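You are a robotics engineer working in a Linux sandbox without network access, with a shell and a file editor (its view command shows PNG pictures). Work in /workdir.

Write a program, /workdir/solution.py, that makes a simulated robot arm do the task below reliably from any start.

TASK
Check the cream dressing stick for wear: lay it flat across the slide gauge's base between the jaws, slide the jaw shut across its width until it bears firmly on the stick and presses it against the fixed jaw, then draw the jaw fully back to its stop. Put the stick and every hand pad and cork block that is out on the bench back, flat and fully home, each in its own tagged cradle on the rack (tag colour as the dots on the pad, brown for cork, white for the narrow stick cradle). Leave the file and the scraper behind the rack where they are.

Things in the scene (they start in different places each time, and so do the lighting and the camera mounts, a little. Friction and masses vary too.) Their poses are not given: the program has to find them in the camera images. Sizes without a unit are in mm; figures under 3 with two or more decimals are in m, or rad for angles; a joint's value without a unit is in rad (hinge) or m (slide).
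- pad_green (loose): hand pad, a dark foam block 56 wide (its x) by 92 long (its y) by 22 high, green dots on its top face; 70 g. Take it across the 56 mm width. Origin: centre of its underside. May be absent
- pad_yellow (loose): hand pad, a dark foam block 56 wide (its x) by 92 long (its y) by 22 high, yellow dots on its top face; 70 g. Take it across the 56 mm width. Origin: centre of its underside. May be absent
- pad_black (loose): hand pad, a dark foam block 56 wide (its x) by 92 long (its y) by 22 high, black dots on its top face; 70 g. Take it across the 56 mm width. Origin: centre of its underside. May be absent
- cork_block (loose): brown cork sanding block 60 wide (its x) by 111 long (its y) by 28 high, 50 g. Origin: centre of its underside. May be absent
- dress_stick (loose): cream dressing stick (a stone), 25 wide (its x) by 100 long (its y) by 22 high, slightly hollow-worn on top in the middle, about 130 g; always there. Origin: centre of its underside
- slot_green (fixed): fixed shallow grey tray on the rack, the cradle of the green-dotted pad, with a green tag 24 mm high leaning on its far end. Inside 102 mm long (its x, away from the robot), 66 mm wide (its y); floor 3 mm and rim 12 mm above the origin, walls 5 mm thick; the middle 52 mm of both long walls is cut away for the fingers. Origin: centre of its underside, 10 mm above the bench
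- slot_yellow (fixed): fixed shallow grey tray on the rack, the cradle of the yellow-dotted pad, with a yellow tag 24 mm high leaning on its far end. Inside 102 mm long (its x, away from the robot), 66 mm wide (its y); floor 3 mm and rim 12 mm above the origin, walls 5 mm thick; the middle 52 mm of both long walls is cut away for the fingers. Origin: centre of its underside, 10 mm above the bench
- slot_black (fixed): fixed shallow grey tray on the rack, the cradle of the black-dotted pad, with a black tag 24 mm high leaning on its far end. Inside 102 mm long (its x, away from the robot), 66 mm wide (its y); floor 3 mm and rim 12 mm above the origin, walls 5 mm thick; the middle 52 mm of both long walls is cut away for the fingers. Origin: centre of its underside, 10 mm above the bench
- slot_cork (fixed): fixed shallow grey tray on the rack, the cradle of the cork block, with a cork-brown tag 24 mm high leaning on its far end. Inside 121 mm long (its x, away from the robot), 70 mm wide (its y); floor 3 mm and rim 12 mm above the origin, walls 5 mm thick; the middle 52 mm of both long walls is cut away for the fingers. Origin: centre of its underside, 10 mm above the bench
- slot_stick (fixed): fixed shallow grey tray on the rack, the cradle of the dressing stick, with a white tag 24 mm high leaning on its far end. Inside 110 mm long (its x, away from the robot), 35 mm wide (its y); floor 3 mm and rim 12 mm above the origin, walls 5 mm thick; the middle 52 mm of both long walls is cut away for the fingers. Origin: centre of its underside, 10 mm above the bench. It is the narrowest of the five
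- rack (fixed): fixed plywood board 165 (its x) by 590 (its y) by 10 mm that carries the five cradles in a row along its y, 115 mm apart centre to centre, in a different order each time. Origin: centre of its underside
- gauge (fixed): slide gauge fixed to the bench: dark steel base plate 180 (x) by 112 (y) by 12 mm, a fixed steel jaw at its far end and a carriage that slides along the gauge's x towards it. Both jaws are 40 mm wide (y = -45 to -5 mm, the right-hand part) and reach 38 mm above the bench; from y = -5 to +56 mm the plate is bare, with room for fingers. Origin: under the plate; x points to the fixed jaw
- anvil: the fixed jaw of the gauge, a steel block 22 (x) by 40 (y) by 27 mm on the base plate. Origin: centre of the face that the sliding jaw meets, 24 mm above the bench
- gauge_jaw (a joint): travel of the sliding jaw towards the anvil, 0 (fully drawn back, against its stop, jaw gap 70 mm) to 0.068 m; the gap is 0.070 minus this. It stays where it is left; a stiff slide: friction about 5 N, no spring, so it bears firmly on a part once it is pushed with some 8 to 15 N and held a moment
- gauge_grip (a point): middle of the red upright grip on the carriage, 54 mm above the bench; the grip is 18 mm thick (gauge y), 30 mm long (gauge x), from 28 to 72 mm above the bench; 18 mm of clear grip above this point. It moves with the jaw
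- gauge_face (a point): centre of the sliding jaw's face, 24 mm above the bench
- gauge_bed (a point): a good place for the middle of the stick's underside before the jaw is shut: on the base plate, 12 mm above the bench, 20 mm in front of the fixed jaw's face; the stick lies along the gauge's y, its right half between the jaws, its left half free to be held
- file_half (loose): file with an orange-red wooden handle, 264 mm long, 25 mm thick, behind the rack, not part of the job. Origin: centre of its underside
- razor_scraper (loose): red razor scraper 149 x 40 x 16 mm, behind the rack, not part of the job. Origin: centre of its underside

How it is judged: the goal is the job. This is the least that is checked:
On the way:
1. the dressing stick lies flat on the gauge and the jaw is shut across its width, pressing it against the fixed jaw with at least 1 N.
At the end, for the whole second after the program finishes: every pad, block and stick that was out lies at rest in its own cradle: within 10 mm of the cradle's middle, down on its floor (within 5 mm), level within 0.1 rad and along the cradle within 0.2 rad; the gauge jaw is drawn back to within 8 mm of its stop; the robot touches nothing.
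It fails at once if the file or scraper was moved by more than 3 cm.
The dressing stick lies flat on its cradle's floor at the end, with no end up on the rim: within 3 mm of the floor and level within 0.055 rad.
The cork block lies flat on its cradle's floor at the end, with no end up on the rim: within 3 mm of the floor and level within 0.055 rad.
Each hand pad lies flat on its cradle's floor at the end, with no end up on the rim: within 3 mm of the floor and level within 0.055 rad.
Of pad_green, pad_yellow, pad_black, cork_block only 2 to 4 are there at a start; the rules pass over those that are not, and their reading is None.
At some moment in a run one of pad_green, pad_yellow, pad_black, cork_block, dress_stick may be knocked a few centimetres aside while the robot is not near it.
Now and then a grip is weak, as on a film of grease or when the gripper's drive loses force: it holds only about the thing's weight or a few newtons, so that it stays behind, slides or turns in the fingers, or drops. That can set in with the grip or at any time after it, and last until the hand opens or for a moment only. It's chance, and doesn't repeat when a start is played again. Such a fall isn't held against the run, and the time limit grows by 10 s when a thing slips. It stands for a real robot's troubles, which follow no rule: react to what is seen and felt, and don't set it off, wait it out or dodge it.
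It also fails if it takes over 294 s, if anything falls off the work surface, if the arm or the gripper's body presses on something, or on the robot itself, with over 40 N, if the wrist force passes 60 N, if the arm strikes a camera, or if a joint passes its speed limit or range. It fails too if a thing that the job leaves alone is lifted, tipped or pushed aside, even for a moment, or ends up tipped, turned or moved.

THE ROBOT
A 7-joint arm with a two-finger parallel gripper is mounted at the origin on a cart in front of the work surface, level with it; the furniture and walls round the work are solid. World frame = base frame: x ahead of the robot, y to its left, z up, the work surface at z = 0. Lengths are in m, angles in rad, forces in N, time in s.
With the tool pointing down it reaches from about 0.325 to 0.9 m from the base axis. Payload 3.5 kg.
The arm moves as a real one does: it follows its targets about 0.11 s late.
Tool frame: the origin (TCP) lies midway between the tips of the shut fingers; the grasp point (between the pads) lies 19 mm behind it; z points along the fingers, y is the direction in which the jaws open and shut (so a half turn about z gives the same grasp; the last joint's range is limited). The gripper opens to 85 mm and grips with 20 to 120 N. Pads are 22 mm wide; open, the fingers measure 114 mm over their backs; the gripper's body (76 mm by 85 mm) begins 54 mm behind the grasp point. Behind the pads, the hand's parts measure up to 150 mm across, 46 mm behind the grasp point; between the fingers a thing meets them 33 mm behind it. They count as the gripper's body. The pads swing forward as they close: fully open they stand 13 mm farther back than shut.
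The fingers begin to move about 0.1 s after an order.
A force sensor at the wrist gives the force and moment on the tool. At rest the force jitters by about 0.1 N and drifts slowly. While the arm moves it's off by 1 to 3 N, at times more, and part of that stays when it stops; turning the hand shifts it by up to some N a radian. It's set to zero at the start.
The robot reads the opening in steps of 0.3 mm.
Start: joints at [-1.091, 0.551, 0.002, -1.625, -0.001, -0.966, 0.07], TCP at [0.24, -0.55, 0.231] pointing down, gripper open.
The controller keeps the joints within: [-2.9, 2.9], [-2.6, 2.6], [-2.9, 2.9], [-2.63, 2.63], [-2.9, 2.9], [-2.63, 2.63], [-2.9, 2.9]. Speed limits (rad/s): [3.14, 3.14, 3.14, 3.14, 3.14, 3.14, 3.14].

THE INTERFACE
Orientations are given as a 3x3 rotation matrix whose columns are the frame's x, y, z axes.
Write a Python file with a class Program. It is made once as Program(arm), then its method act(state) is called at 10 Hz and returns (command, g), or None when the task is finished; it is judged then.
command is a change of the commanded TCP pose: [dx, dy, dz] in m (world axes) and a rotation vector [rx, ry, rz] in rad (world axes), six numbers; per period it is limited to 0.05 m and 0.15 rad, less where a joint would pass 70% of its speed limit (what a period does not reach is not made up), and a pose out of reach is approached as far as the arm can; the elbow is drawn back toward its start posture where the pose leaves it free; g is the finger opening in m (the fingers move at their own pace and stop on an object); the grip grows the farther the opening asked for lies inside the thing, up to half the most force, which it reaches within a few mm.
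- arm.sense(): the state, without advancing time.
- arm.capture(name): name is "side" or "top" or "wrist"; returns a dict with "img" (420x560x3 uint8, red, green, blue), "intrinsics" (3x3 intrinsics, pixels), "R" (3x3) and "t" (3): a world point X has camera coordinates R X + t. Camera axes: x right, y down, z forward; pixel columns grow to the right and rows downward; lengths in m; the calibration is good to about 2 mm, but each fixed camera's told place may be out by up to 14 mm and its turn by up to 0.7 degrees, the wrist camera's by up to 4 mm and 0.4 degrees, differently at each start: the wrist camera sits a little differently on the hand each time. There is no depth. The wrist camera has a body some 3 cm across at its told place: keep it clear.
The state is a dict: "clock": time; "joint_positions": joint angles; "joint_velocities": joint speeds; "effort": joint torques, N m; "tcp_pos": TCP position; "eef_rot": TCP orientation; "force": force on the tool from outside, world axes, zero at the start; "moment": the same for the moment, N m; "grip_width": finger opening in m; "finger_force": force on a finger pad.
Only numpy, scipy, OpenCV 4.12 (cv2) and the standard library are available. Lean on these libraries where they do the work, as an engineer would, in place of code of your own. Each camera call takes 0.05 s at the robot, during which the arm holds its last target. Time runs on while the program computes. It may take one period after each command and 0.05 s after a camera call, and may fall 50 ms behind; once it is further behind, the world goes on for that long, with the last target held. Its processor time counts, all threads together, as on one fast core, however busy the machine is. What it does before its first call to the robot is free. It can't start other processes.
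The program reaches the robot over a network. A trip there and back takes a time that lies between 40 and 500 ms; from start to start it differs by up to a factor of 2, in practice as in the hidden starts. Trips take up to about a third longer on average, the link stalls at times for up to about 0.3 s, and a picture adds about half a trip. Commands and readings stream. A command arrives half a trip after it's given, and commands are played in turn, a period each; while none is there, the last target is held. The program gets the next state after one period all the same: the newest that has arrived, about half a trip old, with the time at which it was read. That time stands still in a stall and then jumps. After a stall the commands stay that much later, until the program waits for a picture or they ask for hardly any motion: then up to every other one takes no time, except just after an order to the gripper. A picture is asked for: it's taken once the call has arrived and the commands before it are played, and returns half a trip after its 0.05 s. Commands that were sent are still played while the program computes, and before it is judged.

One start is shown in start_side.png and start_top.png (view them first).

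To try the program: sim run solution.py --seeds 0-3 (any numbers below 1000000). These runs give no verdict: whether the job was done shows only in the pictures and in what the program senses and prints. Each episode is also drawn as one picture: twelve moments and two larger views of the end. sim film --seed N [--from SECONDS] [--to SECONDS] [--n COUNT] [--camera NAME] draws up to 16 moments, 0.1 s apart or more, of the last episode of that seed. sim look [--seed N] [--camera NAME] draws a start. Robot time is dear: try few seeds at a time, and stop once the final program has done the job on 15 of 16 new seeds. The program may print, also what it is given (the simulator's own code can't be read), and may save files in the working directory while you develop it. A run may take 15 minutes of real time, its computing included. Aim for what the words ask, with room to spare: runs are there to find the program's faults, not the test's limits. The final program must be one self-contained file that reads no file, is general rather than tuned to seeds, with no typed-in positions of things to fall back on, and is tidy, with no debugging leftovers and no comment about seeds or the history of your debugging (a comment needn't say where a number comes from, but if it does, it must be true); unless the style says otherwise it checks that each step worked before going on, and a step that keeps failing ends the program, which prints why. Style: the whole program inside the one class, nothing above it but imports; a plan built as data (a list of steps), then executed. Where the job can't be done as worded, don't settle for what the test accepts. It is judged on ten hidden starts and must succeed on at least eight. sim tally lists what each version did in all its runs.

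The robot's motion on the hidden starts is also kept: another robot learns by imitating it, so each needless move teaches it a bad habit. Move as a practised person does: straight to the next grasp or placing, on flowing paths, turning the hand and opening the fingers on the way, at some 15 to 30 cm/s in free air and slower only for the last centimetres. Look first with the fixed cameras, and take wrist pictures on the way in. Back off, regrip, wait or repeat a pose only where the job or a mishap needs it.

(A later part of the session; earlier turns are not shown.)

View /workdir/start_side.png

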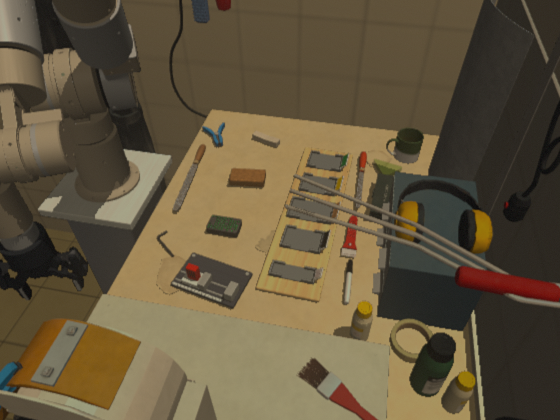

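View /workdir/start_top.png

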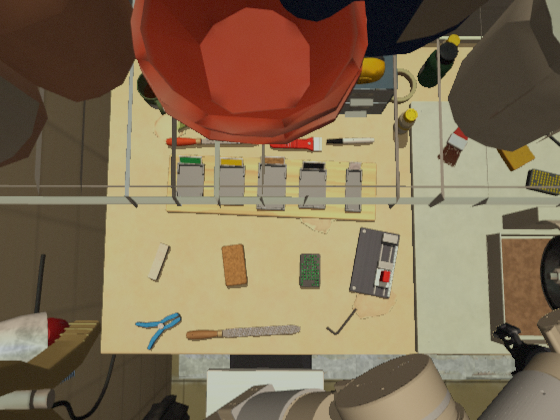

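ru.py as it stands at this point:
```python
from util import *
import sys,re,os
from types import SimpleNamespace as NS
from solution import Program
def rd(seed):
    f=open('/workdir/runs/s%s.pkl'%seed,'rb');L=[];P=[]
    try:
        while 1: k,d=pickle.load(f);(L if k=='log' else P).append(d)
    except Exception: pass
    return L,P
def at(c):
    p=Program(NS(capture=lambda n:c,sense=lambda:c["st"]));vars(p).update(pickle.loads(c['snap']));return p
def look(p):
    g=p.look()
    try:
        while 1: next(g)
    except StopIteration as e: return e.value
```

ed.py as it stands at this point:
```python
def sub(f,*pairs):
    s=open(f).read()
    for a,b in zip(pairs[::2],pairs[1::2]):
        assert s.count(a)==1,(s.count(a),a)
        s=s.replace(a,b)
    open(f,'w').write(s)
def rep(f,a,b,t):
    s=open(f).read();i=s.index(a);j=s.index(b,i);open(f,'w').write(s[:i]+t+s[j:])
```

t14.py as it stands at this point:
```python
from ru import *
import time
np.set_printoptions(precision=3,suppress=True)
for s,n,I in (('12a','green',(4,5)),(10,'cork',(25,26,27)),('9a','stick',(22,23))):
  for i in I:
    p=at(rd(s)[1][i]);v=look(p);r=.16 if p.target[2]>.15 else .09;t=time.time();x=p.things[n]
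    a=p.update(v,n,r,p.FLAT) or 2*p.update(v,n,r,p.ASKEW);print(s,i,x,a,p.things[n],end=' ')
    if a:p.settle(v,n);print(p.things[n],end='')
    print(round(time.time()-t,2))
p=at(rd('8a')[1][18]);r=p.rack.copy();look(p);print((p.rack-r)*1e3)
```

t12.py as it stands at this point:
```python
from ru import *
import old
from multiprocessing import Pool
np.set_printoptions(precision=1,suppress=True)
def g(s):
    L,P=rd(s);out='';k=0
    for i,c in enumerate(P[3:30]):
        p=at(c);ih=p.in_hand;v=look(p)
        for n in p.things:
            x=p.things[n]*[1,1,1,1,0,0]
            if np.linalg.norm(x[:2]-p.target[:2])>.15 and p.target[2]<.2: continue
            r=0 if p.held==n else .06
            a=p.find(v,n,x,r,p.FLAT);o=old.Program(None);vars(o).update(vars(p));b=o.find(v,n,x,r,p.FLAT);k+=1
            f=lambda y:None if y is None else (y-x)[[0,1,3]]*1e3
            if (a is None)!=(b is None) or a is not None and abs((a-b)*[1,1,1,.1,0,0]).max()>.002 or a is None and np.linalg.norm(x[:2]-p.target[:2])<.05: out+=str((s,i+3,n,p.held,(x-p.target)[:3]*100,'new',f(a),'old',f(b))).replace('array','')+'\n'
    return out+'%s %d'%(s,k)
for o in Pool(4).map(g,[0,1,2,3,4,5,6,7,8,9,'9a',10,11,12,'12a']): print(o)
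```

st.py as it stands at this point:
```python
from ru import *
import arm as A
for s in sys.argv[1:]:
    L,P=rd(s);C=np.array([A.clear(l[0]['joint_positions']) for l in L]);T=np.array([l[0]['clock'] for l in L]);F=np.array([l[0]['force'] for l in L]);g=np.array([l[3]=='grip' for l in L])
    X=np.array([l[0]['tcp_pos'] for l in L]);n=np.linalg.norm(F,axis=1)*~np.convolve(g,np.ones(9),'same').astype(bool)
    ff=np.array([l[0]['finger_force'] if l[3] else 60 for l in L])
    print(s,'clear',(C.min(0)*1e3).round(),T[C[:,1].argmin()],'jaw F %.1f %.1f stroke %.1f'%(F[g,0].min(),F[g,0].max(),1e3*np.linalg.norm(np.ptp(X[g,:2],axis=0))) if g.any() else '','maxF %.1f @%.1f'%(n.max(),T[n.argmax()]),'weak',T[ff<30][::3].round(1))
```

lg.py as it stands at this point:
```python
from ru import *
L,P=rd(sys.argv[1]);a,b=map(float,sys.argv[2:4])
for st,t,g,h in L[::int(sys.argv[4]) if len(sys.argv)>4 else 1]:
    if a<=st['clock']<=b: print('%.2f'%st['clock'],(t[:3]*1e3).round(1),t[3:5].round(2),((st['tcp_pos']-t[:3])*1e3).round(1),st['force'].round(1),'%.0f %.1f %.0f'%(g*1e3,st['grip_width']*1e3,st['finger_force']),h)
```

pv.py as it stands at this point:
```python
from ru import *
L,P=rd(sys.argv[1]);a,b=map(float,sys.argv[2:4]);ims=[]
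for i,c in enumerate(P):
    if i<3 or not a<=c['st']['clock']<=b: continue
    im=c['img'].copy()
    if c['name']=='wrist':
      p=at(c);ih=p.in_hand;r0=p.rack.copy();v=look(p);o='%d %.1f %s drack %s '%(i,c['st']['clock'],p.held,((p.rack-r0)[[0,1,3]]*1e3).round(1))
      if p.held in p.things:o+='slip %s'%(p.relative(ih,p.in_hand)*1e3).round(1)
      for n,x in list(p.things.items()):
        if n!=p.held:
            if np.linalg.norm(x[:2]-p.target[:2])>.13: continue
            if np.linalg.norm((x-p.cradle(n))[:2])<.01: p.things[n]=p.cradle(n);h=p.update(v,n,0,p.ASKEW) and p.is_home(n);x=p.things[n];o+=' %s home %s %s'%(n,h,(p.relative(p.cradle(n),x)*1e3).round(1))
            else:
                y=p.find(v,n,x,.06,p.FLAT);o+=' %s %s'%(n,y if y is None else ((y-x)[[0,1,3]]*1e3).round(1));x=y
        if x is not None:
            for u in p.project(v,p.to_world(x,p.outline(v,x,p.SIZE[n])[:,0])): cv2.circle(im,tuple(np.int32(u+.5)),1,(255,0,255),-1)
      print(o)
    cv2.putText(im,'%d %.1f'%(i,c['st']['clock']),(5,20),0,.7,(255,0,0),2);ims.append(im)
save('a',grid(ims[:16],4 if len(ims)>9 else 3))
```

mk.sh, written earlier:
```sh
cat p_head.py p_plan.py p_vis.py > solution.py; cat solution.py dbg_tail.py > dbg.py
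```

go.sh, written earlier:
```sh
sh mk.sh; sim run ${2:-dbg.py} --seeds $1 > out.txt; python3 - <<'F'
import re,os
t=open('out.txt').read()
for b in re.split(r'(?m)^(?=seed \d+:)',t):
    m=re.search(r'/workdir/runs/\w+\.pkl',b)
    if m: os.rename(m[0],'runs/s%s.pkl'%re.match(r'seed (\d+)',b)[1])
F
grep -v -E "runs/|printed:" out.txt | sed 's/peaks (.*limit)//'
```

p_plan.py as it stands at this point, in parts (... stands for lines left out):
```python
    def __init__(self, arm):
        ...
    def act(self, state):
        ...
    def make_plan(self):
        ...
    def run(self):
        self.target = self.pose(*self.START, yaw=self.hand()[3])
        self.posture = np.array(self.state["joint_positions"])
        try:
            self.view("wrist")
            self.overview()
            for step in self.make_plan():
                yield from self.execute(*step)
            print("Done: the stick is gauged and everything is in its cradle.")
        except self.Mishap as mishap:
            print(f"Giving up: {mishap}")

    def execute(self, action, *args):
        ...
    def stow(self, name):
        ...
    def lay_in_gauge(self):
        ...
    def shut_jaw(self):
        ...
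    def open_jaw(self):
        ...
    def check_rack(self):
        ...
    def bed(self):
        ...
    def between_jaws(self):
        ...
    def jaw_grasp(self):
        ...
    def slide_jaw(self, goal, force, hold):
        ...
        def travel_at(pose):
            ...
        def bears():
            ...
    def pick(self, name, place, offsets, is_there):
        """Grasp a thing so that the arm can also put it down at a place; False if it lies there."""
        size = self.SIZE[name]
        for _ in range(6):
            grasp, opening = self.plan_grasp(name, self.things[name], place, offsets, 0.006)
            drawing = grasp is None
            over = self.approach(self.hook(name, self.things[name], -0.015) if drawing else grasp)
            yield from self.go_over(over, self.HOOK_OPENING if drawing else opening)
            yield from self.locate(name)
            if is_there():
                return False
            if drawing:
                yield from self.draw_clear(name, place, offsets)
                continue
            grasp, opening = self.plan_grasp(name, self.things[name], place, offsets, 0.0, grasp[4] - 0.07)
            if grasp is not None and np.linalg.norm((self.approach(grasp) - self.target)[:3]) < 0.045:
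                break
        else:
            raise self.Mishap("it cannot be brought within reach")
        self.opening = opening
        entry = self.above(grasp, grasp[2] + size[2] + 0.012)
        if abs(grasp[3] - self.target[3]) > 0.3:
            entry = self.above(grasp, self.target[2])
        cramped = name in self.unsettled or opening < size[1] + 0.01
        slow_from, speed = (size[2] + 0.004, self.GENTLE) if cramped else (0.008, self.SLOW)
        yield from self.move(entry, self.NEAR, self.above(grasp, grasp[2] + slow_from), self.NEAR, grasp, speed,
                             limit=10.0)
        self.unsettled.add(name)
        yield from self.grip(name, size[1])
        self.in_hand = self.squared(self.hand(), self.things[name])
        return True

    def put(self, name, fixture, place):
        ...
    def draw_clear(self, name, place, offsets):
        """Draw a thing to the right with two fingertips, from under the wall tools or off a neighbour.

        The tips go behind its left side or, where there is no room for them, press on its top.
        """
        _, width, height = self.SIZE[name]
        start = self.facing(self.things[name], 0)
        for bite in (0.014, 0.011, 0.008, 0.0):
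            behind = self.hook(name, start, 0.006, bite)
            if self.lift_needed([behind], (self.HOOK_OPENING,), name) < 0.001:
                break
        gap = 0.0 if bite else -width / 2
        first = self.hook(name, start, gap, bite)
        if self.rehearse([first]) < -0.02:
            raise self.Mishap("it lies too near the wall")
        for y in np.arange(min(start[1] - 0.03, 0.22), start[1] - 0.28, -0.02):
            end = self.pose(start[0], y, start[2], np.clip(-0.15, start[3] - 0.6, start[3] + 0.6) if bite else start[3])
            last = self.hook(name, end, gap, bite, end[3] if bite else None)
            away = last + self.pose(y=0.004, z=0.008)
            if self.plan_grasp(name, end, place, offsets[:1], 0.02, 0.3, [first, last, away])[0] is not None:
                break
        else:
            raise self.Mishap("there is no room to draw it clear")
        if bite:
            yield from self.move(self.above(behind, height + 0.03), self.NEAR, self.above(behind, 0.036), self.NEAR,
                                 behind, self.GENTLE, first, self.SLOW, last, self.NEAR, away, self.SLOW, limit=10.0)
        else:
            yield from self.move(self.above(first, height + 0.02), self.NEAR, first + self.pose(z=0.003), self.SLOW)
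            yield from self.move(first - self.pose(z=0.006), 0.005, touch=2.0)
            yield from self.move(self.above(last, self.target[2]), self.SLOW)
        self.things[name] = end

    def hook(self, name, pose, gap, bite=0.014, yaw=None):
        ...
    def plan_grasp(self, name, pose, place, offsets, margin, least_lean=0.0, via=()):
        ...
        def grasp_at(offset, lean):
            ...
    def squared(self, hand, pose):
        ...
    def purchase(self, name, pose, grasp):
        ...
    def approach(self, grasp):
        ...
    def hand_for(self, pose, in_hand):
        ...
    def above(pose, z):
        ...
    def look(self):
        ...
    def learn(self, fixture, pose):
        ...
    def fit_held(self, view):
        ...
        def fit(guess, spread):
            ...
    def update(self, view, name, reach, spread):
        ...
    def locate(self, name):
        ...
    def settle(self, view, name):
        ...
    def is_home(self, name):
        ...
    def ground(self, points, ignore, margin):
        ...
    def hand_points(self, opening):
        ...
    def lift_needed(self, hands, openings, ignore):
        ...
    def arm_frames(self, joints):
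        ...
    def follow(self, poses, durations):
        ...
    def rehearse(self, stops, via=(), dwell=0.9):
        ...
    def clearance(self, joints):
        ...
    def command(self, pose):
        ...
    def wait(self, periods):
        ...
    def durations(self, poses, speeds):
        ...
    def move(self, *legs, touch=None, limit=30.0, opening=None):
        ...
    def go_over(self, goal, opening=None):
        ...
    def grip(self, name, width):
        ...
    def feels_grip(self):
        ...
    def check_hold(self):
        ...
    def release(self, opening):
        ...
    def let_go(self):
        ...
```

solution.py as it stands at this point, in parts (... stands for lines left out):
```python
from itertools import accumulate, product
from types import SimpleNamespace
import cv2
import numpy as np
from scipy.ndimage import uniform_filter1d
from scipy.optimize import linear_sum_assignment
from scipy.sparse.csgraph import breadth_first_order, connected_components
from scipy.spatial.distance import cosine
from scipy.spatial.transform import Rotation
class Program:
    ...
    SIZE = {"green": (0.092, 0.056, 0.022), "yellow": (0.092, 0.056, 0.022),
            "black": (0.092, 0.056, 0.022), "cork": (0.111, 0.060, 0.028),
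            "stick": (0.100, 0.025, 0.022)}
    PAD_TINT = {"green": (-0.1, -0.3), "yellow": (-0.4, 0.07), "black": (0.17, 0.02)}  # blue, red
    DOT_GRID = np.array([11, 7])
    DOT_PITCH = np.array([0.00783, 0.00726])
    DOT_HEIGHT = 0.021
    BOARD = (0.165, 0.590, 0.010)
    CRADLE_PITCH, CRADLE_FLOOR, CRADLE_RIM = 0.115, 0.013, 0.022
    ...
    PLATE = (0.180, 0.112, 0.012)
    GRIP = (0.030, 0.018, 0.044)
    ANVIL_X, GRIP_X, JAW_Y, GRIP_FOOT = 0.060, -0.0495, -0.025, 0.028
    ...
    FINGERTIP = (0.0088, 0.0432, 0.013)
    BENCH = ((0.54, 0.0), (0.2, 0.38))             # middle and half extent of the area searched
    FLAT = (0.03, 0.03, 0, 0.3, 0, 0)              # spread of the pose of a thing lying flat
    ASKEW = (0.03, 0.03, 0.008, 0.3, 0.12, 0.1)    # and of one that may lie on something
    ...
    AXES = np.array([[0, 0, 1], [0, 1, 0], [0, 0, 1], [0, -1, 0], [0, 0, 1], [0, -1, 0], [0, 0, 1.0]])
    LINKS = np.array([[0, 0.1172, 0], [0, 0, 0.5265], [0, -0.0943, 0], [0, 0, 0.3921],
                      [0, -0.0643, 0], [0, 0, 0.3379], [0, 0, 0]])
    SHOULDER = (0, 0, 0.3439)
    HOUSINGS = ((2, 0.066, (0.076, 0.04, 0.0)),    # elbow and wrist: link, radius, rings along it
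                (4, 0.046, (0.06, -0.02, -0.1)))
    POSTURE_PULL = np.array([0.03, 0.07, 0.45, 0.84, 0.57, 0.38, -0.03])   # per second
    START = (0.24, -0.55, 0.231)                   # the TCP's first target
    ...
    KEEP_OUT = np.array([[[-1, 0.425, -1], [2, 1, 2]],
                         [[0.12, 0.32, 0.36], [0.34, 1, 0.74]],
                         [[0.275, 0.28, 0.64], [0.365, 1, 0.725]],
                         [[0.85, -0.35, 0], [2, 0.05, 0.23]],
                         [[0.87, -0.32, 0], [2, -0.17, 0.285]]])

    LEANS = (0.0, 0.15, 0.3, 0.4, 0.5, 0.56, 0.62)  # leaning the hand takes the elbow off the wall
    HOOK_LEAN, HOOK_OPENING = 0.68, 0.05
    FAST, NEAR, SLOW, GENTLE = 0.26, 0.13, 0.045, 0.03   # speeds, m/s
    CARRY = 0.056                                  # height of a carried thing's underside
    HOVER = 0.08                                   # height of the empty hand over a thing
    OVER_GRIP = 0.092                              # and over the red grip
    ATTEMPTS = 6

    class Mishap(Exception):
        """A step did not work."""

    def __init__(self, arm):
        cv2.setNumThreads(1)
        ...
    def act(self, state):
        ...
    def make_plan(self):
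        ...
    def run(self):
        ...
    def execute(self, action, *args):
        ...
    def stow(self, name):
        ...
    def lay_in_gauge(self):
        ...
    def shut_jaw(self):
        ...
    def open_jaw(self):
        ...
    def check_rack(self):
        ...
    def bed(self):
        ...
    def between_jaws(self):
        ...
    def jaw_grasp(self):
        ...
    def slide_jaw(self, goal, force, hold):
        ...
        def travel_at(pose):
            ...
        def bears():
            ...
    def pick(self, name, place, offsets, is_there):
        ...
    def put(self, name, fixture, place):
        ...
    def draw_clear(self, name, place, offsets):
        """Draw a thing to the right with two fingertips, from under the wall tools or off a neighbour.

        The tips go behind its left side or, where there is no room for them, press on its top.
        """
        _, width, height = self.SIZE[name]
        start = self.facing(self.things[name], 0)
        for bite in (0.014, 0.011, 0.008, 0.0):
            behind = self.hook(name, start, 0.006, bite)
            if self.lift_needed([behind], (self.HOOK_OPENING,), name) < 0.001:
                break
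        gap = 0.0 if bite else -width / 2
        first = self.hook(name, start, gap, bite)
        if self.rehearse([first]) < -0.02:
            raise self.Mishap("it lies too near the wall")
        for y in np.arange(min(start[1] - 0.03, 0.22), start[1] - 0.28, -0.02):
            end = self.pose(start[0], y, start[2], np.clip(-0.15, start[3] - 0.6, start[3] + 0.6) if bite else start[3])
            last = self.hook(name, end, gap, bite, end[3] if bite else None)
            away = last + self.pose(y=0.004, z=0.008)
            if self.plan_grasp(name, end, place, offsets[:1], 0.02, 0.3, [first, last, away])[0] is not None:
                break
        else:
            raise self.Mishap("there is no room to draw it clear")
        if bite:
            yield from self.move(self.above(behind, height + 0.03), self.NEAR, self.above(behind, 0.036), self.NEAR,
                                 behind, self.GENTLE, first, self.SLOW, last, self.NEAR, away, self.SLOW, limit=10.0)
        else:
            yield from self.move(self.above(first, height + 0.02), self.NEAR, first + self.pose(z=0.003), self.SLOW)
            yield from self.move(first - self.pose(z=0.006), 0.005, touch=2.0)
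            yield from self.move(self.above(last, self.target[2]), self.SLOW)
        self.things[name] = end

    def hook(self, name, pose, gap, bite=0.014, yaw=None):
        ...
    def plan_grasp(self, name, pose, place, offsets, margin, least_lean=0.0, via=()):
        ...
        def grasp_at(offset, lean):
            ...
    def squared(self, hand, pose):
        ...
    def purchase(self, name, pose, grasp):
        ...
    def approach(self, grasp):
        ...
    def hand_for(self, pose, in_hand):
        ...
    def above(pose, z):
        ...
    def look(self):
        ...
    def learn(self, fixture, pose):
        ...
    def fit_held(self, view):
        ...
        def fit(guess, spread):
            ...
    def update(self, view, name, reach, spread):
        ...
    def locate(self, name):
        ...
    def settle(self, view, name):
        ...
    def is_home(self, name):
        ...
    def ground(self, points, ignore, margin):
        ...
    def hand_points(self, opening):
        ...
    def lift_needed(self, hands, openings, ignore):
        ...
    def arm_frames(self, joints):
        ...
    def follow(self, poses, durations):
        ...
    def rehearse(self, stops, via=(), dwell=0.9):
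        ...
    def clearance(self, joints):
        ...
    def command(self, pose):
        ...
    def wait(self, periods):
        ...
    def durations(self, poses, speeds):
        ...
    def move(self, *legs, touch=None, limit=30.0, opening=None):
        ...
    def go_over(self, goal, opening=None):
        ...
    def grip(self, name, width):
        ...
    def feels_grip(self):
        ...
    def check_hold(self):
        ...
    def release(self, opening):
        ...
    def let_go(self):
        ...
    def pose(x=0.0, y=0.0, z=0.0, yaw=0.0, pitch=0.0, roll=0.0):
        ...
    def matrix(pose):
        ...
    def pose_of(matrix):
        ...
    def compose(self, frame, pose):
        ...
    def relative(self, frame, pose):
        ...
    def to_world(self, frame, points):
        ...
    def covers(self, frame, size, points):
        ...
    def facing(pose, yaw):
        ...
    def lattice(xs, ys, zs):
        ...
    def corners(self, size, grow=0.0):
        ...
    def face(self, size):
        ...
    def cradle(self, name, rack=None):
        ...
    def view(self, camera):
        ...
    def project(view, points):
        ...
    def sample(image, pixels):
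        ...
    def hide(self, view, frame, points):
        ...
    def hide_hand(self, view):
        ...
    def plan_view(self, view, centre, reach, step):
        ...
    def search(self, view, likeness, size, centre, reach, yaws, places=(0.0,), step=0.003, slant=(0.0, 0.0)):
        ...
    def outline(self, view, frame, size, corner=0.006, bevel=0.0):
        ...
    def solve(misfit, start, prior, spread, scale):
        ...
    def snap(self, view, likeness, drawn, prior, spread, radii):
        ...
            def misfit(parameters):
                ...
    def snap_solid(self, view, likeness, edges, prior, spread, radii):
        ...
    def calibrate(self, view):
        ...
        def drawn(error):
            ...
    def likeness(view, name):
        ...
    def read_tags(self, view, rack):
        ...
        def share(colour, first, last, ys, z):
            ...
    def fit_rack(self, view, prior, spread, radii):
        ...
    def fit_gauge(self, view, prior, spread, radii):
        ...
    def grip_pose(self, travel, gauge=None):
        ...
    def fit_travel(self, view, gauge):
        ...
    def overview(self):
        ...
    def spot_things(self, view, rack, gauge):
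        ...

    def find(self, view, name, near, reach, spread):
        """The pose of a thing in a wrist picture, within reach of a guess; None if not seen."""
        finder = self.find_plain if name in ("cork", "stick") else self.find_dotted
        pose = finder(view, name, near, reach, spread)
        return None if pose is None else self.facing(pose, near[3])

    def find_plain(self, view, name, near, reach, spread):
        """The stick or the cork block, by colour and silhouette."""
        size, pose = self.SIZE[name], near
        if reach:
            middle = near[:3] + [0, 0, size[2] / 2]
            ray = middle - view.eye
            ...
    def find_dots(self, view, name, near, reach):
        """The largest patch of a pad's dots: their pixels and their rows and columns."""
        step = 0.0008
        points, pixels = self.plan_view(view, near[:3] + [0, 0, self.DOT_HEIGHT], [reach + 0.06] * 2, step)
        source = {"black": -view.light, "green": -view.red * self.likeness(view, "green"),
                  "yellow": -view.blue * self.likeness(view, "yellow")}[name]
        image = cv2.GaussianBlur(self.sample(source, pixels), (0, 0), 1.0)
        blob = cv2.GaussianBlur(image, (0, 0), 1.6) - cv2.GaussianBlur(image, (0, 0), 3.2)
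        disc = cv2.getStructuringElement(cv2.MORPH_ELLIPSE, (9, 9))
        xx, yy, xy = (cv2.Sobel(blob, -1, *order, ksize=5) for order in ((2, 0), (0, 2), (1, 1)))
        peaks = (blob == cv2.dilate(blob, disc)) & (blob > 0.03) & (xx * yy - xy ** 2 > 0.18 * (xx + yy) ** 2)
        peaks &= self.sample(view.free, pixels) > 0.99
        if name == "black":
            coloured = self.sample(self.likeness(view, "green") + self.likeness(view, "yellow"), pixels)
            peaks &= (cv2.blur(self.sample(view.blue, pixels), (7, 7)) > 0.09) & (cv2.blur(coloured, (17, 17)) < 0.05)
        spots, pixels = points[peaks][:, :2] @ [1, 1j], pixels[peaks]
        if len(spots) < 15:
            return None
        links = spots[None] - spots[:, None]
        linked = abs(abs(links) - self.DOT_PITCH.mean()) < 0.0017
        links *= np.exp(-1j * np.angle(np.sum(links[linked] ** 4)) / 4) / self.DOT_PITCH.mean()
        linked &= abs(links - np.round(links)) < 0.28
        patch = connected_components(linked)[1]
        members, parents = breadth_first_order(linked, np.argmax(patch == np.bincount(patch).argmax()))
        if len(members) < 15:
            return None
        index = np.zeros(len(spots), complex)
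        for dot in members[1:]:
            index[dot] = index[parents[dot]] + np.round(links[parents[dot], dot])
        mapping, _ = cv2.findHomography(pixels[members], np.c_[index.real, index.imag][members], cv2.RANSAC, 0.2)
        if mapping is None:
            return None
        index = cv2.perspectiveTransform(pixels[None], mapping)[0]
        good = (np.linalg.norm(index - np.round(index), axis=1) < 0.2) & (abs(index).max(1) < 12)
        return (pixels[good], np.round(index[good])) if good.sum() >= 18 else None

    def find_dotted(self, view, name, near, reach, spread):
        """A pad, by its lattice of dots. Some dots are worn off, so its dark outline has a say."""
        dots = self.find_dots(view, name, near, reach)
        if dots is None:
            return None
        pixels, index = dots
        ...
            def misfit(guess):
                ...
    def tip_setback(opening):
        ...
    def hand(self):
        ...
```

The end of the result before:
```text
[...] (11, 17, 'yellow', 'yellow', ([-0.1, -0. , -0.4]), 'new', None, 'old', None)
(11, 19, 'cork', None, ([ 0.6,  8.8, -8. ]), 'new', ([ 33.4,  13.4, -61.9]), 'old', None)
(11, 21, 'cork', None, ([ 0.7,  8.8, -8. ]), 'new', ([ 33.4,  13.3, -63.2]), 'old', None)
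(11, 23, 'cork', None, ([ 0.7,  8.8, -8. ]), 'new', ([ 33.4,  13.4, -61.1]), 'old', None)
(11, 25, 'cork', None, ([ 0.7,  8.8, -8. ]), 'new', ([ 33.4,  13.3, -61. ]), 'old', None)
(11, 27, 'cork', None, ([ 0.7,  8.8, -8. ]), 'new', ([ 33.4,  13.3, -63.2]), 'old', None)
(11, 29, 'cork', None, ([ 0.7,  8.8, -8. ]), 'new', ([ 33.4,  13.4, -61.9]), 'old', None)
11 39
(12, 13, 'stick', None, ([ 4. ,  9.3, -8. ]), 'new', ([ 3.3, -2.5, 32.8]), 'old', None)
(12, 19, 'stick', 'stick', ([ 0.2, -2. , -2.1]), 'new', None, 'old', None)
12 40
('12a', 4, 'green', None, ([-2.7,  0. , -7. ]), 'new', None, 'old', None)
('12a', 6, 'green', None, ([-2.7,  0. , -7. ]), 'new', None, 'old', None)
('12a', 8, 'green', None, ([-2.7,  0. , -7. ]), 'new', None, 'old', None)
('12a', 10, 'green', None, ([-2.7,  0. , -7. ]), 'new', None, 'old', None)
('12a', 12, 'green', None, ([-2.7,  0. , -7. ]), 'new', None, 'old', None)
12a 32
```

```bash
cd /workdir && export OMP_NUM_THREADS=1; cat > t15.py <<'E'
from ru import *
np.set_printoptions(precision=4,suppress=True)
def loc(fn,name):
    out={}
    def tr(f,e,a):
        if f.f_code.co_name==name:
            if e=='return': out.update(f.f_locals,line=f.f_lineno)
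            return tr
    sys.settrace(tr);fn();sys.settrace(None);return NS(**out)
g=lambda a:cv2.resize(np.uint8(np.clip(a,0,1)*255)[...,None].repeat(3,2),(560,420))
c=rd('9a')[1][24];p=at(c);v=look(p);o=p.search
p.search=lambda *a,**k:(print(o(*a,**k)),o(*a,**k))[1]
l=loc(lambda:p.find(v,'cork',p.things['cork'],.06,p.FLAT),'find_plain');print(l.pose,l.line,l.agree.sum(),l.seen.sum());ims=[g(l.alike)]
c=rd('12a')[1][5];p=at(c);v=look(p)
l=loc(lambda:p.find_dots(v,'green',p.things['green'],.1),'find_dots');print(l.line,len(l.spots),len(l.members),getattr(l,'good',np.zeros(1)).sum());ims+=[g(l.image*.5+cv2.dilate(np.uint8(l.peaks),None))]
ims+=[rd(s)[1][i]['img'] for s,i in ((10,14),(10,24),(12,19),(11,17))]
save('a',grid(ims,3))
E
python3 t15.py
```

View /workdir/pics/a.png

```text
(array([ 0.4375,  0.3146,  0.    , -0.5257,  0.    ,  0.    ]), 0.5545519590377808)
[ 0.4425  0.3018  0.     -0.5564  0.      0.    ] 1055 32 67
1082 62 5 0.0
```

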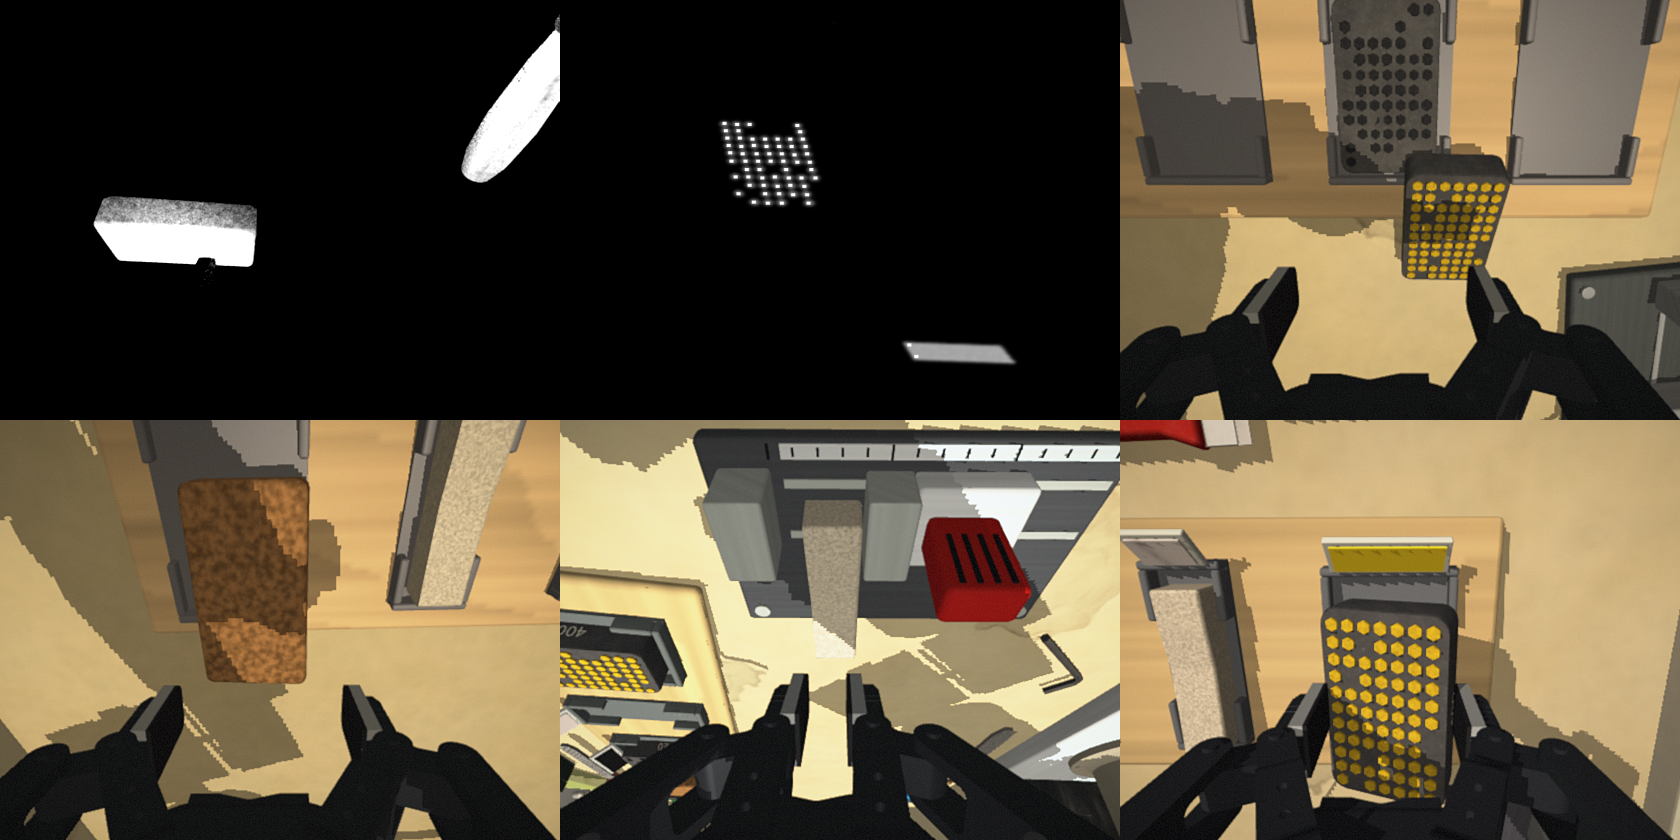

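```bash
cd /workdir && export OMP_NUM_THREADS=1; cp solution.py old.py; cat > e4.py <<'E'
from ed import *
sub('p_vis.py','''< 0.0017
        links *= np.exp(-1j * np.angle(np.sum(links[linked] ** 4)) / 4) / self.DOT_PITCH.mean()
        linked &= abs(links - np.round(links)) < 0.28
''','''< 0.002
        links *= np.exp(-1j * np.angle(np.sum(links[linked] ** 4)) / 4)
        ways = [links[linked & (abs(np.angle(links / way)) < 0.5)] for way in (1, 1j)]
        if min(map(len, ways)) < 5:
            return None
        row, column = (np.median(way.real) + 1j * np.median(way.imag) for way in ways)
        links = (links / column).imag / (row / column).imag + 1j * (links / row).imag / (column / row).imag
        linked = (abs(np.round(links)) == 1) & (abs(links - np.round(links)) < 0.25)
''','''        pose = finder(view, name, near, reach, spread)
''','''        pose = finder(view, name, near, reach, spread)
        if pose is None and reach:
            pose = finder(view, name, near, 0, spread)
''')
E
python3 e4.py; sh mk.sh; python3 t14.py | head -2; python3 t12.py | grep -v "None, 'old', None"
sed 's/for bite in (0.014, 0.011, 0.008, 0.0)/for bite in (0.0,)/' dbg.py > press.py; sh go.sh 11,13 press.py; python3 st.py 11 13
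```

```text
12a 4 [ 0.616  0.178  0.01  -0.017  0.005  0.   ] 0 [ 0.616  0.178  0.01  -0.017  0.005  0.   ] 0.09
12a 5 [ 0.616  0.178  0.01  -0.017  0.005  0.   ] 0 [ 0.616  0.178  0.01  -0.017  0.005  0.   ] 0.25
0 28
1 22
2 43
3 29
4 45
5 24
6 20
7 18
8 28
(9, 15, 'cork', None, ([ 4.4, 13.8, -8. ]), 'new', ([1.3, 0.5, 8.1]), 'old', None)
9 44
('9a', 24, 'cork', None, ([ 7. ,  9.3, -8. ]), 'new', ([ -2.9, -14.9, -12.1]), 'old', None)
9a 53
10 45
11 39
12 40
12a 32
seed 11: ran (218.43 s, 9.84 s of it while the program computed)
  : {'wrist_N': 19.67, 'joint_speed': 0.34}
    5.5 s, stow green: it slipped from the fingers
    The jaw bears on the stick at a gap of about 25 mm.
    71.7 s, stow black: it cannot be brought within reach
    100.4 s, stow black: it cannot be brought within reach
    128.8 s, stow black: it cannot be brought within reach
    158.4 s, stow black: it cannot be brought within reach
    187.9 s, stow black: it cannot be brought within reach
    217.0 s, stow black: it cannot be brought within reach
    Giving up: stow black failed 6 times
seed 13: ran (193.12 s, 6.33 s of it while the program computed)
  : {'wrist_N': 19.52, 'joint_speed': 0.29}
    The jaw bears on the stick at a gap of about 25 mm.
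    58.4 s, stow yellow: it cannot be brought within reach
    85.0 s, stow yellow: it cannot be brought within reach
    111.7 s, stow yellow: it cannot be brought within reach
    138.6 s, stow yellow: it cannot be brought within reach
    165.2 s, stow yellow: it cannot be brought within reach
    191.7 s, stow yellow: it cannot be brought within reach
    Giving up: stow yellow failed 6 times
seed 11 drawn, picture: /workdir/pics/film_45_11.png
seed 13 drawn, picture: /workdir/pics/film_45_13.png
2 run
11 clear [100.  21.  94. 160.] 38.2667 jaw F -13.8 8.3 stroke 45.2 maxF 17.4 @163.9 weak [5.2]
13 clear [ 97.  21.  94. 147.] 26.9417 jaw F -12.4 8.6 stroke 45.2 maxF 10.7 @18.0 weak []
```

```bash
cd /workdir && export OMP_NUM_THREADS=1; python3 lg.py 13 31 39 2; python3 lg.py 11 44 50 2; python3 pv.py 13 28 58; python3 t15.py | tail -1
```

```text
31.24 [ 645.1 -201.    80. ] [-0.08  0.41] [  8.1 -15.3  -0. ] [ 2.  -1.7 -0.1] 50 76.1 0 None
31.44 [ 623.2 -159.    80. ] [-0.23  0.44] [ 24.3 -48.   -0.6] [ 1.9 -2.5 -0.3] 50 56.0 0 None
31.64 [ 599.1 -112.9   80. ] [-0.39  0.47] [ 30.2 -57.2  -0.2] [ 2.3 -2.4  0.2] 50 49.9 0 None
31.85 [575.  -66.8  80. ] [-0.55  0.5 ] [ 29.8 -55.1   0.5] [ 0.9 -2.4 -0.7] 50 49.9 0 None
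32.05 [551.  -20.7  80. ] [-0.7   0.53] [ 30.  -55.3   0.7] [ 2.2 -1.9  0. ] 50 49.9 0 None
32.25 [526.9  25.4  80. ] [-0.86  0.57] [ 30.3 -55.4   1. ] [ 1.4 -2.2  0.2] 50 49.9 0 None
32.45 [502.8  71.5  80. ] [-1.02  0.6 ] [ 30.6 -55.5   1.3] [ 2.1 -1.7 -0.7] 50 49.9 0 None
32.65 [478.8 117.6  80. ] [-1.18  0.63] [ 30.9 -56.7   1.6] [ 1.2 -2.1  0.2] 50 49.9 0 None
32.85 [455.  163.2  80. ] [-1.34  0.66] [ 31.2 -55.9   1.8] [ 1.5 -1.6 -0. ] 50 49.9 0 None
33.05 [441.6 188.9  80. ] [-1.43  0.68] [ 21.2 -35.7   2.2] [ 0.6 -0.8  0.6] 50 49.9 0 None
33.24 [440.6 190.8  80. ] [-1.44  0.68] [ 5.5 -7.2  2.7] [ 0.7 -0.9 -0.2] 50 49.9 0 None
33.84 [440.  192.3  71.3] [-1.44  0.68] [ 1.2 -1.5  9. ] [ 0.7 -1.2  0.3] 50 49.9 0 None
34.04 [438.5 196.   49.6] [-1.44  0.68] [ 2.5 -4.1 25.4] [ 0.9 -1.3  0.5] 50 49.9 0 None
34.25 [438.  197.5  35.2] [-1.44  0.68] [ 1.  -2.  18.8] [ 0.6 -1.   0.2] 50 49.9 0 None
34.44 [438.  197.5  29.7] [-1.44  0.68] [-0.4 -0.   7.8] [ 0.3 -0.9 -0.2] 50 49.9 0 None
34.65 [438.  197.5  29.1] [-1.44  0.68] [0.3 0.  1.8] [ 0.9 -1.2 -0.1] 50 49.9 0 None
34.84 [438.  197.5  28.4] [-1.44  0.68] [0.5 0.3 1.4] [ 0.6 -1.1 -0.1] 50 49.9 0 None
35.05 [438.  197.5  27.4] [-1.44  0.68] [0.4 0.2 1.8] [ 0.9 -1.  -0.1] 50 49.9 0 None
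35.24 [438.  197.5  26.4] [-1.44  0.68] [0.2 0.2 1.6] [ 0.6 -1.  -0. ] 50 49.9 0 None
35.45 [438.  197.5  25.4] [-1.44  0.68] [0.2 0.2 1.5] [ 0.9 -1.2  0.1] 50 49.9 0 None
35.65 [438.  197.5  24.4] [-1.44  0.68] [0.2 0.1 1.5] [ 0.7 -1.   0.1] 50 49.9 0 None
35.84 [438.  197.5  23.4] [-1.44  0.68] [0.2 0.1 1.6] [ 0.9 -1.1  0.2] 50 49.9 0 None
36.05 [438.  197.5  22.4] [-1.44  0.68] [0.2 0.1 1.5] [ 0.9 -1.4 -0. ] 50 49.9 0 None
36.24 [438.  197.5  21.4] [-1.44  0.68] [0.2 0.1 1.6] [ 0.7 -1.1 -0. ] 50 49.9 0 None
36.45 [438.  196.7  22.6] [-1.44  0.68] [ 0.1  1.  -0.2] [ 1.3 -3.5  7.3] 50 49.9 4 None
36.65 [438.  190.8  22.6] [-1.44  0.68] [0.1 6.8 0.1] [1.7 0.  1.4] 50 49.9 1 None
36.85 [438.  181.8  22.6] [-1.44  0.68] [-0.1 11.5  0.1] [0.8 0.  0.7] 50 49.9 1 None
37.04 [438.  172.8  22.6] [-1.44  0.68] [-0.4 11.3  0.1] [ 0.5 -0.3  0.7] 50 49.9 0 None
37.24 [438.  163.8  22.6] [-1.44  0.68] [ 0.1 11.   0.2] [ 0.9 -0.6 -0.1] 50 49.9 0 None
37.45 [438.  154.8  22.6] [-1.44  0.68] [ 0.4 10.8  0.6] [ 0.7 -1.1 -0.4] 50 49.9 0 None
37.65 [438.  145.8  22.6] [-1.44  0.68] [ 0.3 10.9  0.5] [ 0.7 -0.9 -0. ] 50 49.9 0 None
37.85 [438.  136.8  22.6] [-1.44  0.68] [ 0.2 11.   0.4] [ 0.6 -1.2  0.1] 50 49.9 0 None
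38.05 [438.  129.4  22.6] [-1.44  0.68] [0.2 9.3 0.3] [ 0.5 -0.9 -0.3] 50 49.9 0 None
38.24 [438.  127.5  22.6] [-1.44  0.68] [0.2 3.4 0.3] [ 1.1 -1.  -0.5] 50 49.9 0 None
38.45 [438.  127.5  31.4] [-1.44  0.68] [ 0.1 -0.4 -8.6] [ 0.9 -1.2 -0.1] 50 49.9 0 None
38.65 [438.2 127.5  53.9] [-1.43  0.68] [ -0.2  -0.1 -25.4] [ 0.8 -1.  -0.7] 76 49.9 0 None
38.85 [440.2 126.8  66.2] [-1.29  0.67] [ -2.5   0.8 -16.2] [ 0.9 -1.6 -0. ] 76 57.0 0 None
44.18 [456.5 103.1  80. ] [-1.2   0.64] [ 33.6 -59.6   1.8] [ 0.4 -1.2 -1.5] 50 49.9 0 None
44.38 [432. 149.  80.] [-1.35  0.66] [ 34.2 -60.2   2. ] [ 0.6 -1.5 -0.2] 50 49.9 0 None
44.58 [411.5 187.5  80. ] [-1.48  0.68] [ 31.  -52.6   2.3] [-0.  -1.5  0.6] 50 49.9 0 None
44.78 [405.8 198.1  80. ] [-1.52  0.68] [ 13.8 -20.5   2.9] [-0.4 -0.2 -0.4] 50 49.9 0 None
44.98 [405.7 198.6  77.7] [-1.52  0.68] [ 3.3 -2.3  5. ] [-0.9 -0.9 -0.8] 50 49.9 0 None
45.52 [404.4 201.8  60.9] [-1.52  0.68] [ 2.2 -3.4 18.5] [-0.  -1.7 -0.3] 50 49.9 0 None
45.72 [403.2 204.9  41.1] [-1.52  0.68] [ 2.4 -3.8 26.2] [-0.4 -1.9 -0.6] 50 49.9 0 None
45.92 [403.  205.4  31.7] [-1.52  0.68] [ 0.  -0.6 13.7] [-0.7 -1.  -0.9] 50 49.9 0 None
46.12 [403.  205.4  29.1] [-1.52  0.68] [-1.   0.2  4.5] [-0.4 -1.2 -0.5] 50 49.9 0 None
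46.32 [403.  205.4  28.8] [-1.52  0.68] [0.1 0.2 1.2] [-0.5 -1.5 -0.8] 50 49.9 0 None
46.52 [403.  205.4  27.9] [-1.52  0.68] [0.6 0.1 1.7] [-0.3 -1.3 -0.7] 50 49.9 0 None
46.72 [403.  205.4  26.9] [-1.52  0.68] [ 0.5 -0.   1.7] [-0.3 -1.4 -0.8] 50 49.9 0 None
46.92 [403.  205.4  25.9] [-1.52  0.68] [0.2 0.1 1.6] [-0.6 -1.1 -0.6] 50 49.9 0 None
47.12 [403.  205.4  24.9] [-1.52  0.68] [0.2 0.2 1.6] [-0.5 -1.3 -0.4] 50 49.9 0 None
47.32 [403.  205.4  23.9] [-1.52  0.68] [0.2 0.1 1.6] [-0.6 -1.3 -0.6] 50 49.9 0 None
47.52 [403.  205.4  22.9] [-1.52  0.68] [0.2 0.2 1.6] [-0.7 -1.1 -0.6] 50 49.9 0 None
47.72 [403.  205.4  21.9] [-1.52  0.68] [0.2 0.2 1.6] [-0.5 -1.3 -0.7] 50 49.9 0 None
47.92 [403.  205.4  22.6] [-1.52  0.68] [0.2 0.2 0. ] [-0.3 -1.9  1.5] 50 49.9 1 None
48.12 [403.  202.3  22.6] [-1.52  0.68] [ 0.2  3.3 -0.1] [ 0.1 -3.2  4.9] 50 49.9 3 None
48.32 [403.  194.1  22.6] [-1.52  0.68] [-0.2 10.5  0.1] [-0.5 -0.7 -0. ] 50 49.9 0 None
48.52 [403.  185.1  22.6] [-1.52  0.68] [-0.1 12.   0.2] [-0.5 -1.1 -0.9] 50 49.9 0 None
48.72 [403.  176.1  22.6] [-1.52  0.68] [ 0.4 11.5  0.4] [-0.6 -1.5 -0.8] 50 49.9 0 None
48.92 [403.  167.1  22.6] [-1.52  0.68] [ 0.5 11.5  0.5] [-0.3 -1.2 -0.7] 50 49.9 0 None
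49.12 [403.  158.1  22.6] [-1.52  0.68] [ 0.2 11.7  0.4] [-0.2 -1.  -0.8] 50 49.9 0 None
49.32 [403.  149.1  22.6] [-1.52  0.68] [ 0.2 11.7  0.3] [-0.6 -1.1 -0.7] 50 49.9 0 None
49.52 [403.  140.1  22.6] [-1.52  0.68] [ 0.2 11.7  0.3] [-0.7 -1.3 -0.7] 50 49.9 0 None
49.72 [403.  131.1  22.6] [-1.52  0.68] [ 0.2 11.7  0.3] [-0.7 -1.  -0.6] 50 49.9 0 None
49.92 [403.  122.1  22.6] [-1.52  0.68] [ 0.2 11.7  0.3] [-0.2 -1.  -1. ] 50 49.9 0 None
10 28.6 cork drack [ 1.7 -0.1  9.5] slip [ 0.3  0.6 -0.   0.   0.   0. ]
11 31.0 None drack [ 0.1  0.1 -3.6]  cork home True [  3.1  -1.2   1.9   2.1  -8.5 -14.1]
12 33.3 None drack [0. 0. 0.]  yellow [-1.6 -0.3 -2. ] green None
13 40.5 None drack [0. 0. 0.]  yellow [ 1.6 70.6  1.9]
14 42.6 None drack [0. 0. 0.]  yellow [-1.6 -0.6 -5.4] green None
15 49.2 None drack [0. 0. 0.]  yellow [ 1.6 50.7  3.5]
16 51.3 None drack [0. 0. 0.]  yellow [-1.6 -0.6 -3.3] green None
1098 62 60 52
```

```bash
cd /workdir && export OMP_NUM_THREADS=1; cat > e5.py <<'E'
from ed import *
rep('p_plan.py','''            yield from self.move(self.above(first, height + 0.02)''','''    def hook(''','''            yield from self.move(self.above(first, height + 0.02), self.NEAR, first + self.pose(z=0.001), self.SLOW)
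            yield from self.drag(last, 5.0)
        self.things[name] = end

    def drag(self, goal, force):
        """Move level towards a pose while the fingertips bear down with about the given force."""
        for _ in range(100):
            way = (goal - self.target)[:2]
            left = np.linalg.norm(way)
            if left < 0.001:
                return
            bearing = (self.state["force"] - self.free_force)[2]
            step = self.pose(z=-0.0002)
            if bearing > 1.5:
                step = self.pose(*way * min(1.0, 0.004 / left), 0.00002 * (bearing - force))
            yield self.command(self.target + step)

''')
E
python3 e5.py; sh mk.sh;  sed 's/for bite in (0.014, 0.011, 0.008, 0.0)/for bite in (0.0,)/;s/ATTEMPTS = 6/ATTEMPTS = 1/;s/for _ in range(6):/for _ in range(2):/;s/for step in self.make_plan():/for step in self.make_plan()[-3:-1]:/' dbg.py > press.py; sh go.sh 11,13 press.py; python3 lg.py 13 4 12 2; python3 pv.py 11 0 30;python3 pv.py 13 0 30
cat >> t15.py <<'E'
p=at(c);v=look(p);l=loc(lambda:p.find_dotted(v,'green',p.things['green']*[1,1,1,1,0,0],.16,p.ASKEW),'find_dotted');print(l.pose,l.score,np.median(abs(l.misfit(l.pose))),np.sort(l.counts)[-4:])
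E
python3 t15.py | tail -1
```

```text
seed 11: ran (20.87 s, 1.18 s of it while the program computed)
  : {'wrist_N': 18.29, 'joint_speed': 0.25}
    19.4 s, stow black: it cannot be brought within reach
    Giving up: stow black failed 1 times
seed 13: ran (14.47 s, 1.13 s of it while the program computed)
  : {'wrist_N': 8.2, 'joint_speed': 0.34}
    12.4 s, stow green: there is no room to draw it clear
    Giving up: stow green failed 1 times
seed 11 drawn, picture: /workdir/pics/film_47_11.png
seed 13 drawn, picture: /workdir/pics/film_47_13.png
2 run
4.34 [458.2 195.2  72.9] [0.11 0.62] [5.2 1.2 7.7] [ 2.6 -1.2  0.1] 76 76.1 0 None
4.54 [445.2 190.5  53.7] [0.12 0.62] [15.9  5.3 22.3] [ 2.6 -1.3  1. ] 76 76.1 0 None
4.73 [436.4 187.3  30.8] [0.13 0.62] [12.4  4.6 28.2] [ 2.5 -2.  -0.2] 76 76.1 0 None
4.94 [435.5 187.   11.9] [0.13 0.62] [ 2.1  1.4 24. ] [ 2.2 -1.5 -0.1] 76 76.1 0 None
5.14 [435.5 187.    6. ] [0.13 0.62] [-1.  0.  9.] [ 2.8 -1.3 -0. ] 76 76.1 0 None
5.34 [435.5 187.    5.7] [0.13 0.62] [ 0.1 -0.3  1.1] [ 2.7 -1.3  0.2] 56 76.1 0 None
5.53 [435.5 187.    5.7] [0.13 0.62] [0.5 0.1 0.7] [ 2.6 -1.2  0.3] 48 70.3 0 None
5.74 [435.5 187.    5.7] [0.13 0.62] [1.  0.4 1. ] [ 3.4 -0.5  2.7] 48 54.7 64 None
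5.94 [435.5 187.   14.5] [0.13 0.62] [ 1.   0.4 -7.8] [ 4.8 -0.2  7.5] 48 54.7 65 yellow
6.14 [435.5 187.   38.2] [0.13 0.62] [ -0.5   0.2 -27.4] [ 2.9 -1.1 -1.6] 48 54.7 64 yellow
6.34 [446.8 184.5  58.4] [0.13 0.62] [-10.8   2.8 -25. ] [ 2.7 -1.3 -1.1] 48 54.7 64 yellow
6.54 [489.1 175.1  62.8] [0.09 0.62] [-45.9  11.7  -5.8] [ 2.7 -0.8 -0.3] 48 54.7 64 yellow
6.73 [538.6 164.1  62.8] [0.06 0.62] [-61.   14.8   2.2] [ 1.9 -1.9 -1. ] 48 54.7 64 yellow
6.93 [581.6 154.5  62.8] [0.03 0.62] [-55.1  12.4   0.7] [ 2.  -1.  -1.3] 48 54.7 64 yellow
7.14 [621.6 145.6  62.8] [-0.    0.62] [-49.   10.7   0.2] [ 2.3 -1.1 -0.8] 48 54.7 64 yellow
7.34 [653.2 138.6  62.8] [-0.03  0.62] [-40.6   9.    0.1] [ 2.7 -1.8 -0.5] 48 54.7 64 yellow
7.54 [660.3 137.   62.8] [-0.03  0.62] [-13.4   2.3  -1.4] [ 3.1 -1.7  0. ] 48 54.7 64 yellow
7.73 [660.3 135.9  61.6] [-0.03  0.62] [-1.9  0.7 -1.2] [ 2.9 -1.5 -1.2] 48 54.7 64 yellow
8.10 [660.5 130.8  51.8] [-0.04  0.62] [-0.5  6.3 11.3] [ 2.  -1.3 -0.7] 48 54.7 64 yellow
8.31 [660.6 129.   36. ] [-0.04  0.62] [ 0.9  3.  20. ] [ 2.6 -1.  -0.3] 48 54.7 64 yellow
8.51 [660.6 129.   25.2] [-0.04  0.62] [-0.2 -0.2 13.7] [ 2.4 -1.3 -1. ] 48 54.7 64 yellow
8.71 [660.6 129.   20.7] [-0.04  0.62] [-0.7  0.1  6.1] [ 2.3 -1.5 -0.6] 48 54.7 64 yellow
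8.91 [660.6 129.   20.5] [-0.04  0.62] [-0.1  0.3  1.2] [ 2.2 -1.2 -0.6] 72 54.7 64 None
9.11 [660.6 129.   20.5] [-0.04  0.62] [0.3 0.1 0.7] [ 2.6 -1.4  0.2] 72 61.7 0 None
9.31 [660.6 129.   29.3] [-0.04  0.62] [ 0.4  0.2 -8.2] [ 2.5 -1.4  0.1] 72 72.0 0 None
9.51 [660.6 129.   53. ] [-0.04  0.62] [ -0.   -0.3 -27.3] [ 2.6 -1.7 -0.7] 72 72.0 0 None
9.71 [660.6 129.   74.4] [-0.04  0.62] [  0.6  -0.1 -26. ] [ 2.9 -1.5  0.2] 72 72.0 0 None
9.91 [660.6 129.   80. ] [-0.04  0.62] [ 1.2  0.1 -7.5] [ 2.6 -1.5  0.2] 72 72.0 0 None
10.11 [658.2 130.9  80. ] [-0.05  0.62] [ 2.9 -1.8  0.2] [ 2.6 -1.4  0.3] 50 72.0 0 None
10.51 [640.3 145.2  80. ] [-0.17  0.62] [ 18.3 -13.9  -0.7] [ 2.8 -1.8  0.7] 50 65.0 0 None
10.71 [613.2 167.   80. ] [-0.36  0.63] [ 31.2 -24.1  -1. ] [ 3.2 -1.1  0.3] 50 49.9 0 None
10.91 [586.2 188.7  80. ] [-0.54  0.64] [ 32.8 -25.8   0.6] [ 2.9 -1.3  0.7] 50 49.9 0 None
11.11 [559.  210.4  80. ] [-0.72  0.65] [ 33.1 -25.9   1.2] [ 1.9 -1.6  0.1] 50 49.9 0 None
11.31 [531.2 232.7  80. ] [-0.91  0.65] [ 34.1 -26.4   1.6] [ 2.2 -1.1  0.6] 50 49.9 0 None
11.51 [502.9 255.4  80. ] [-1.1   0.66] [ 35.3 -27.    2. ] [ 1.2 -1.2 -0.2] 50 49.9 0 None
11.71 [474.7 278.1  80. ] [-1.29  0.67] [ 36.  -27.3   2.5] [ 1.1 -1.8 -0.4] 50 49.9 0 None
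11.90 [449.1 298.6  80. ] [-1.46  0.68] [ 35.4 -26.8   2.8] [ 1.6 -1.7 -0.4] 50 49.9 0 None
3 4.0 None drack [0. 0. 0.]  cork [  8.5   3.5 -66.7] yellow None black [  8.2   1.1 -55.2]
4 18.1 None drack [0. 0. 0.]  green [  6.9  -0.6 -30.3] yellow [ 15.4 -12.4 174.4] black None stick [ 7.3 -1.3 63.2]
5 19.3 None drack [10.  -5.2 -9.5]  yellow [  9.   -8.5 174.1] black None stick [ 0.6  2.4 63.4]
3 4.0 None drack [0. 0. 0.]  cork [-2.3 -7.6 63.4] yellow [ 1.3 -6.8 31.9] green [ 1.6 -7.1 59.4]
4 7.7 yellow drack [-0.1 -8.  -3.1] slip [0. 0. 0. 0. 0. 0.]
5 10.1 None drack [-0.1 -0.1  0.7]  yellow home True [ 0.7 -0.2 -0.6  1.7 -2.5 -5.8]
6 12.3 None drack [0. 0. 0.]  green [-2.3 -0.2  0.1]
1110 62 60 52
Traceback (most recent call last):
  File "/workdir/t15.py", line 16, in <module>
    ims+=[rd(s)[1][i]['img'] for s,i in ((10,14),(10,24),(12,19),(11,17))]
          ~~~~~~~~^^^
IndexError: list index out of range
```

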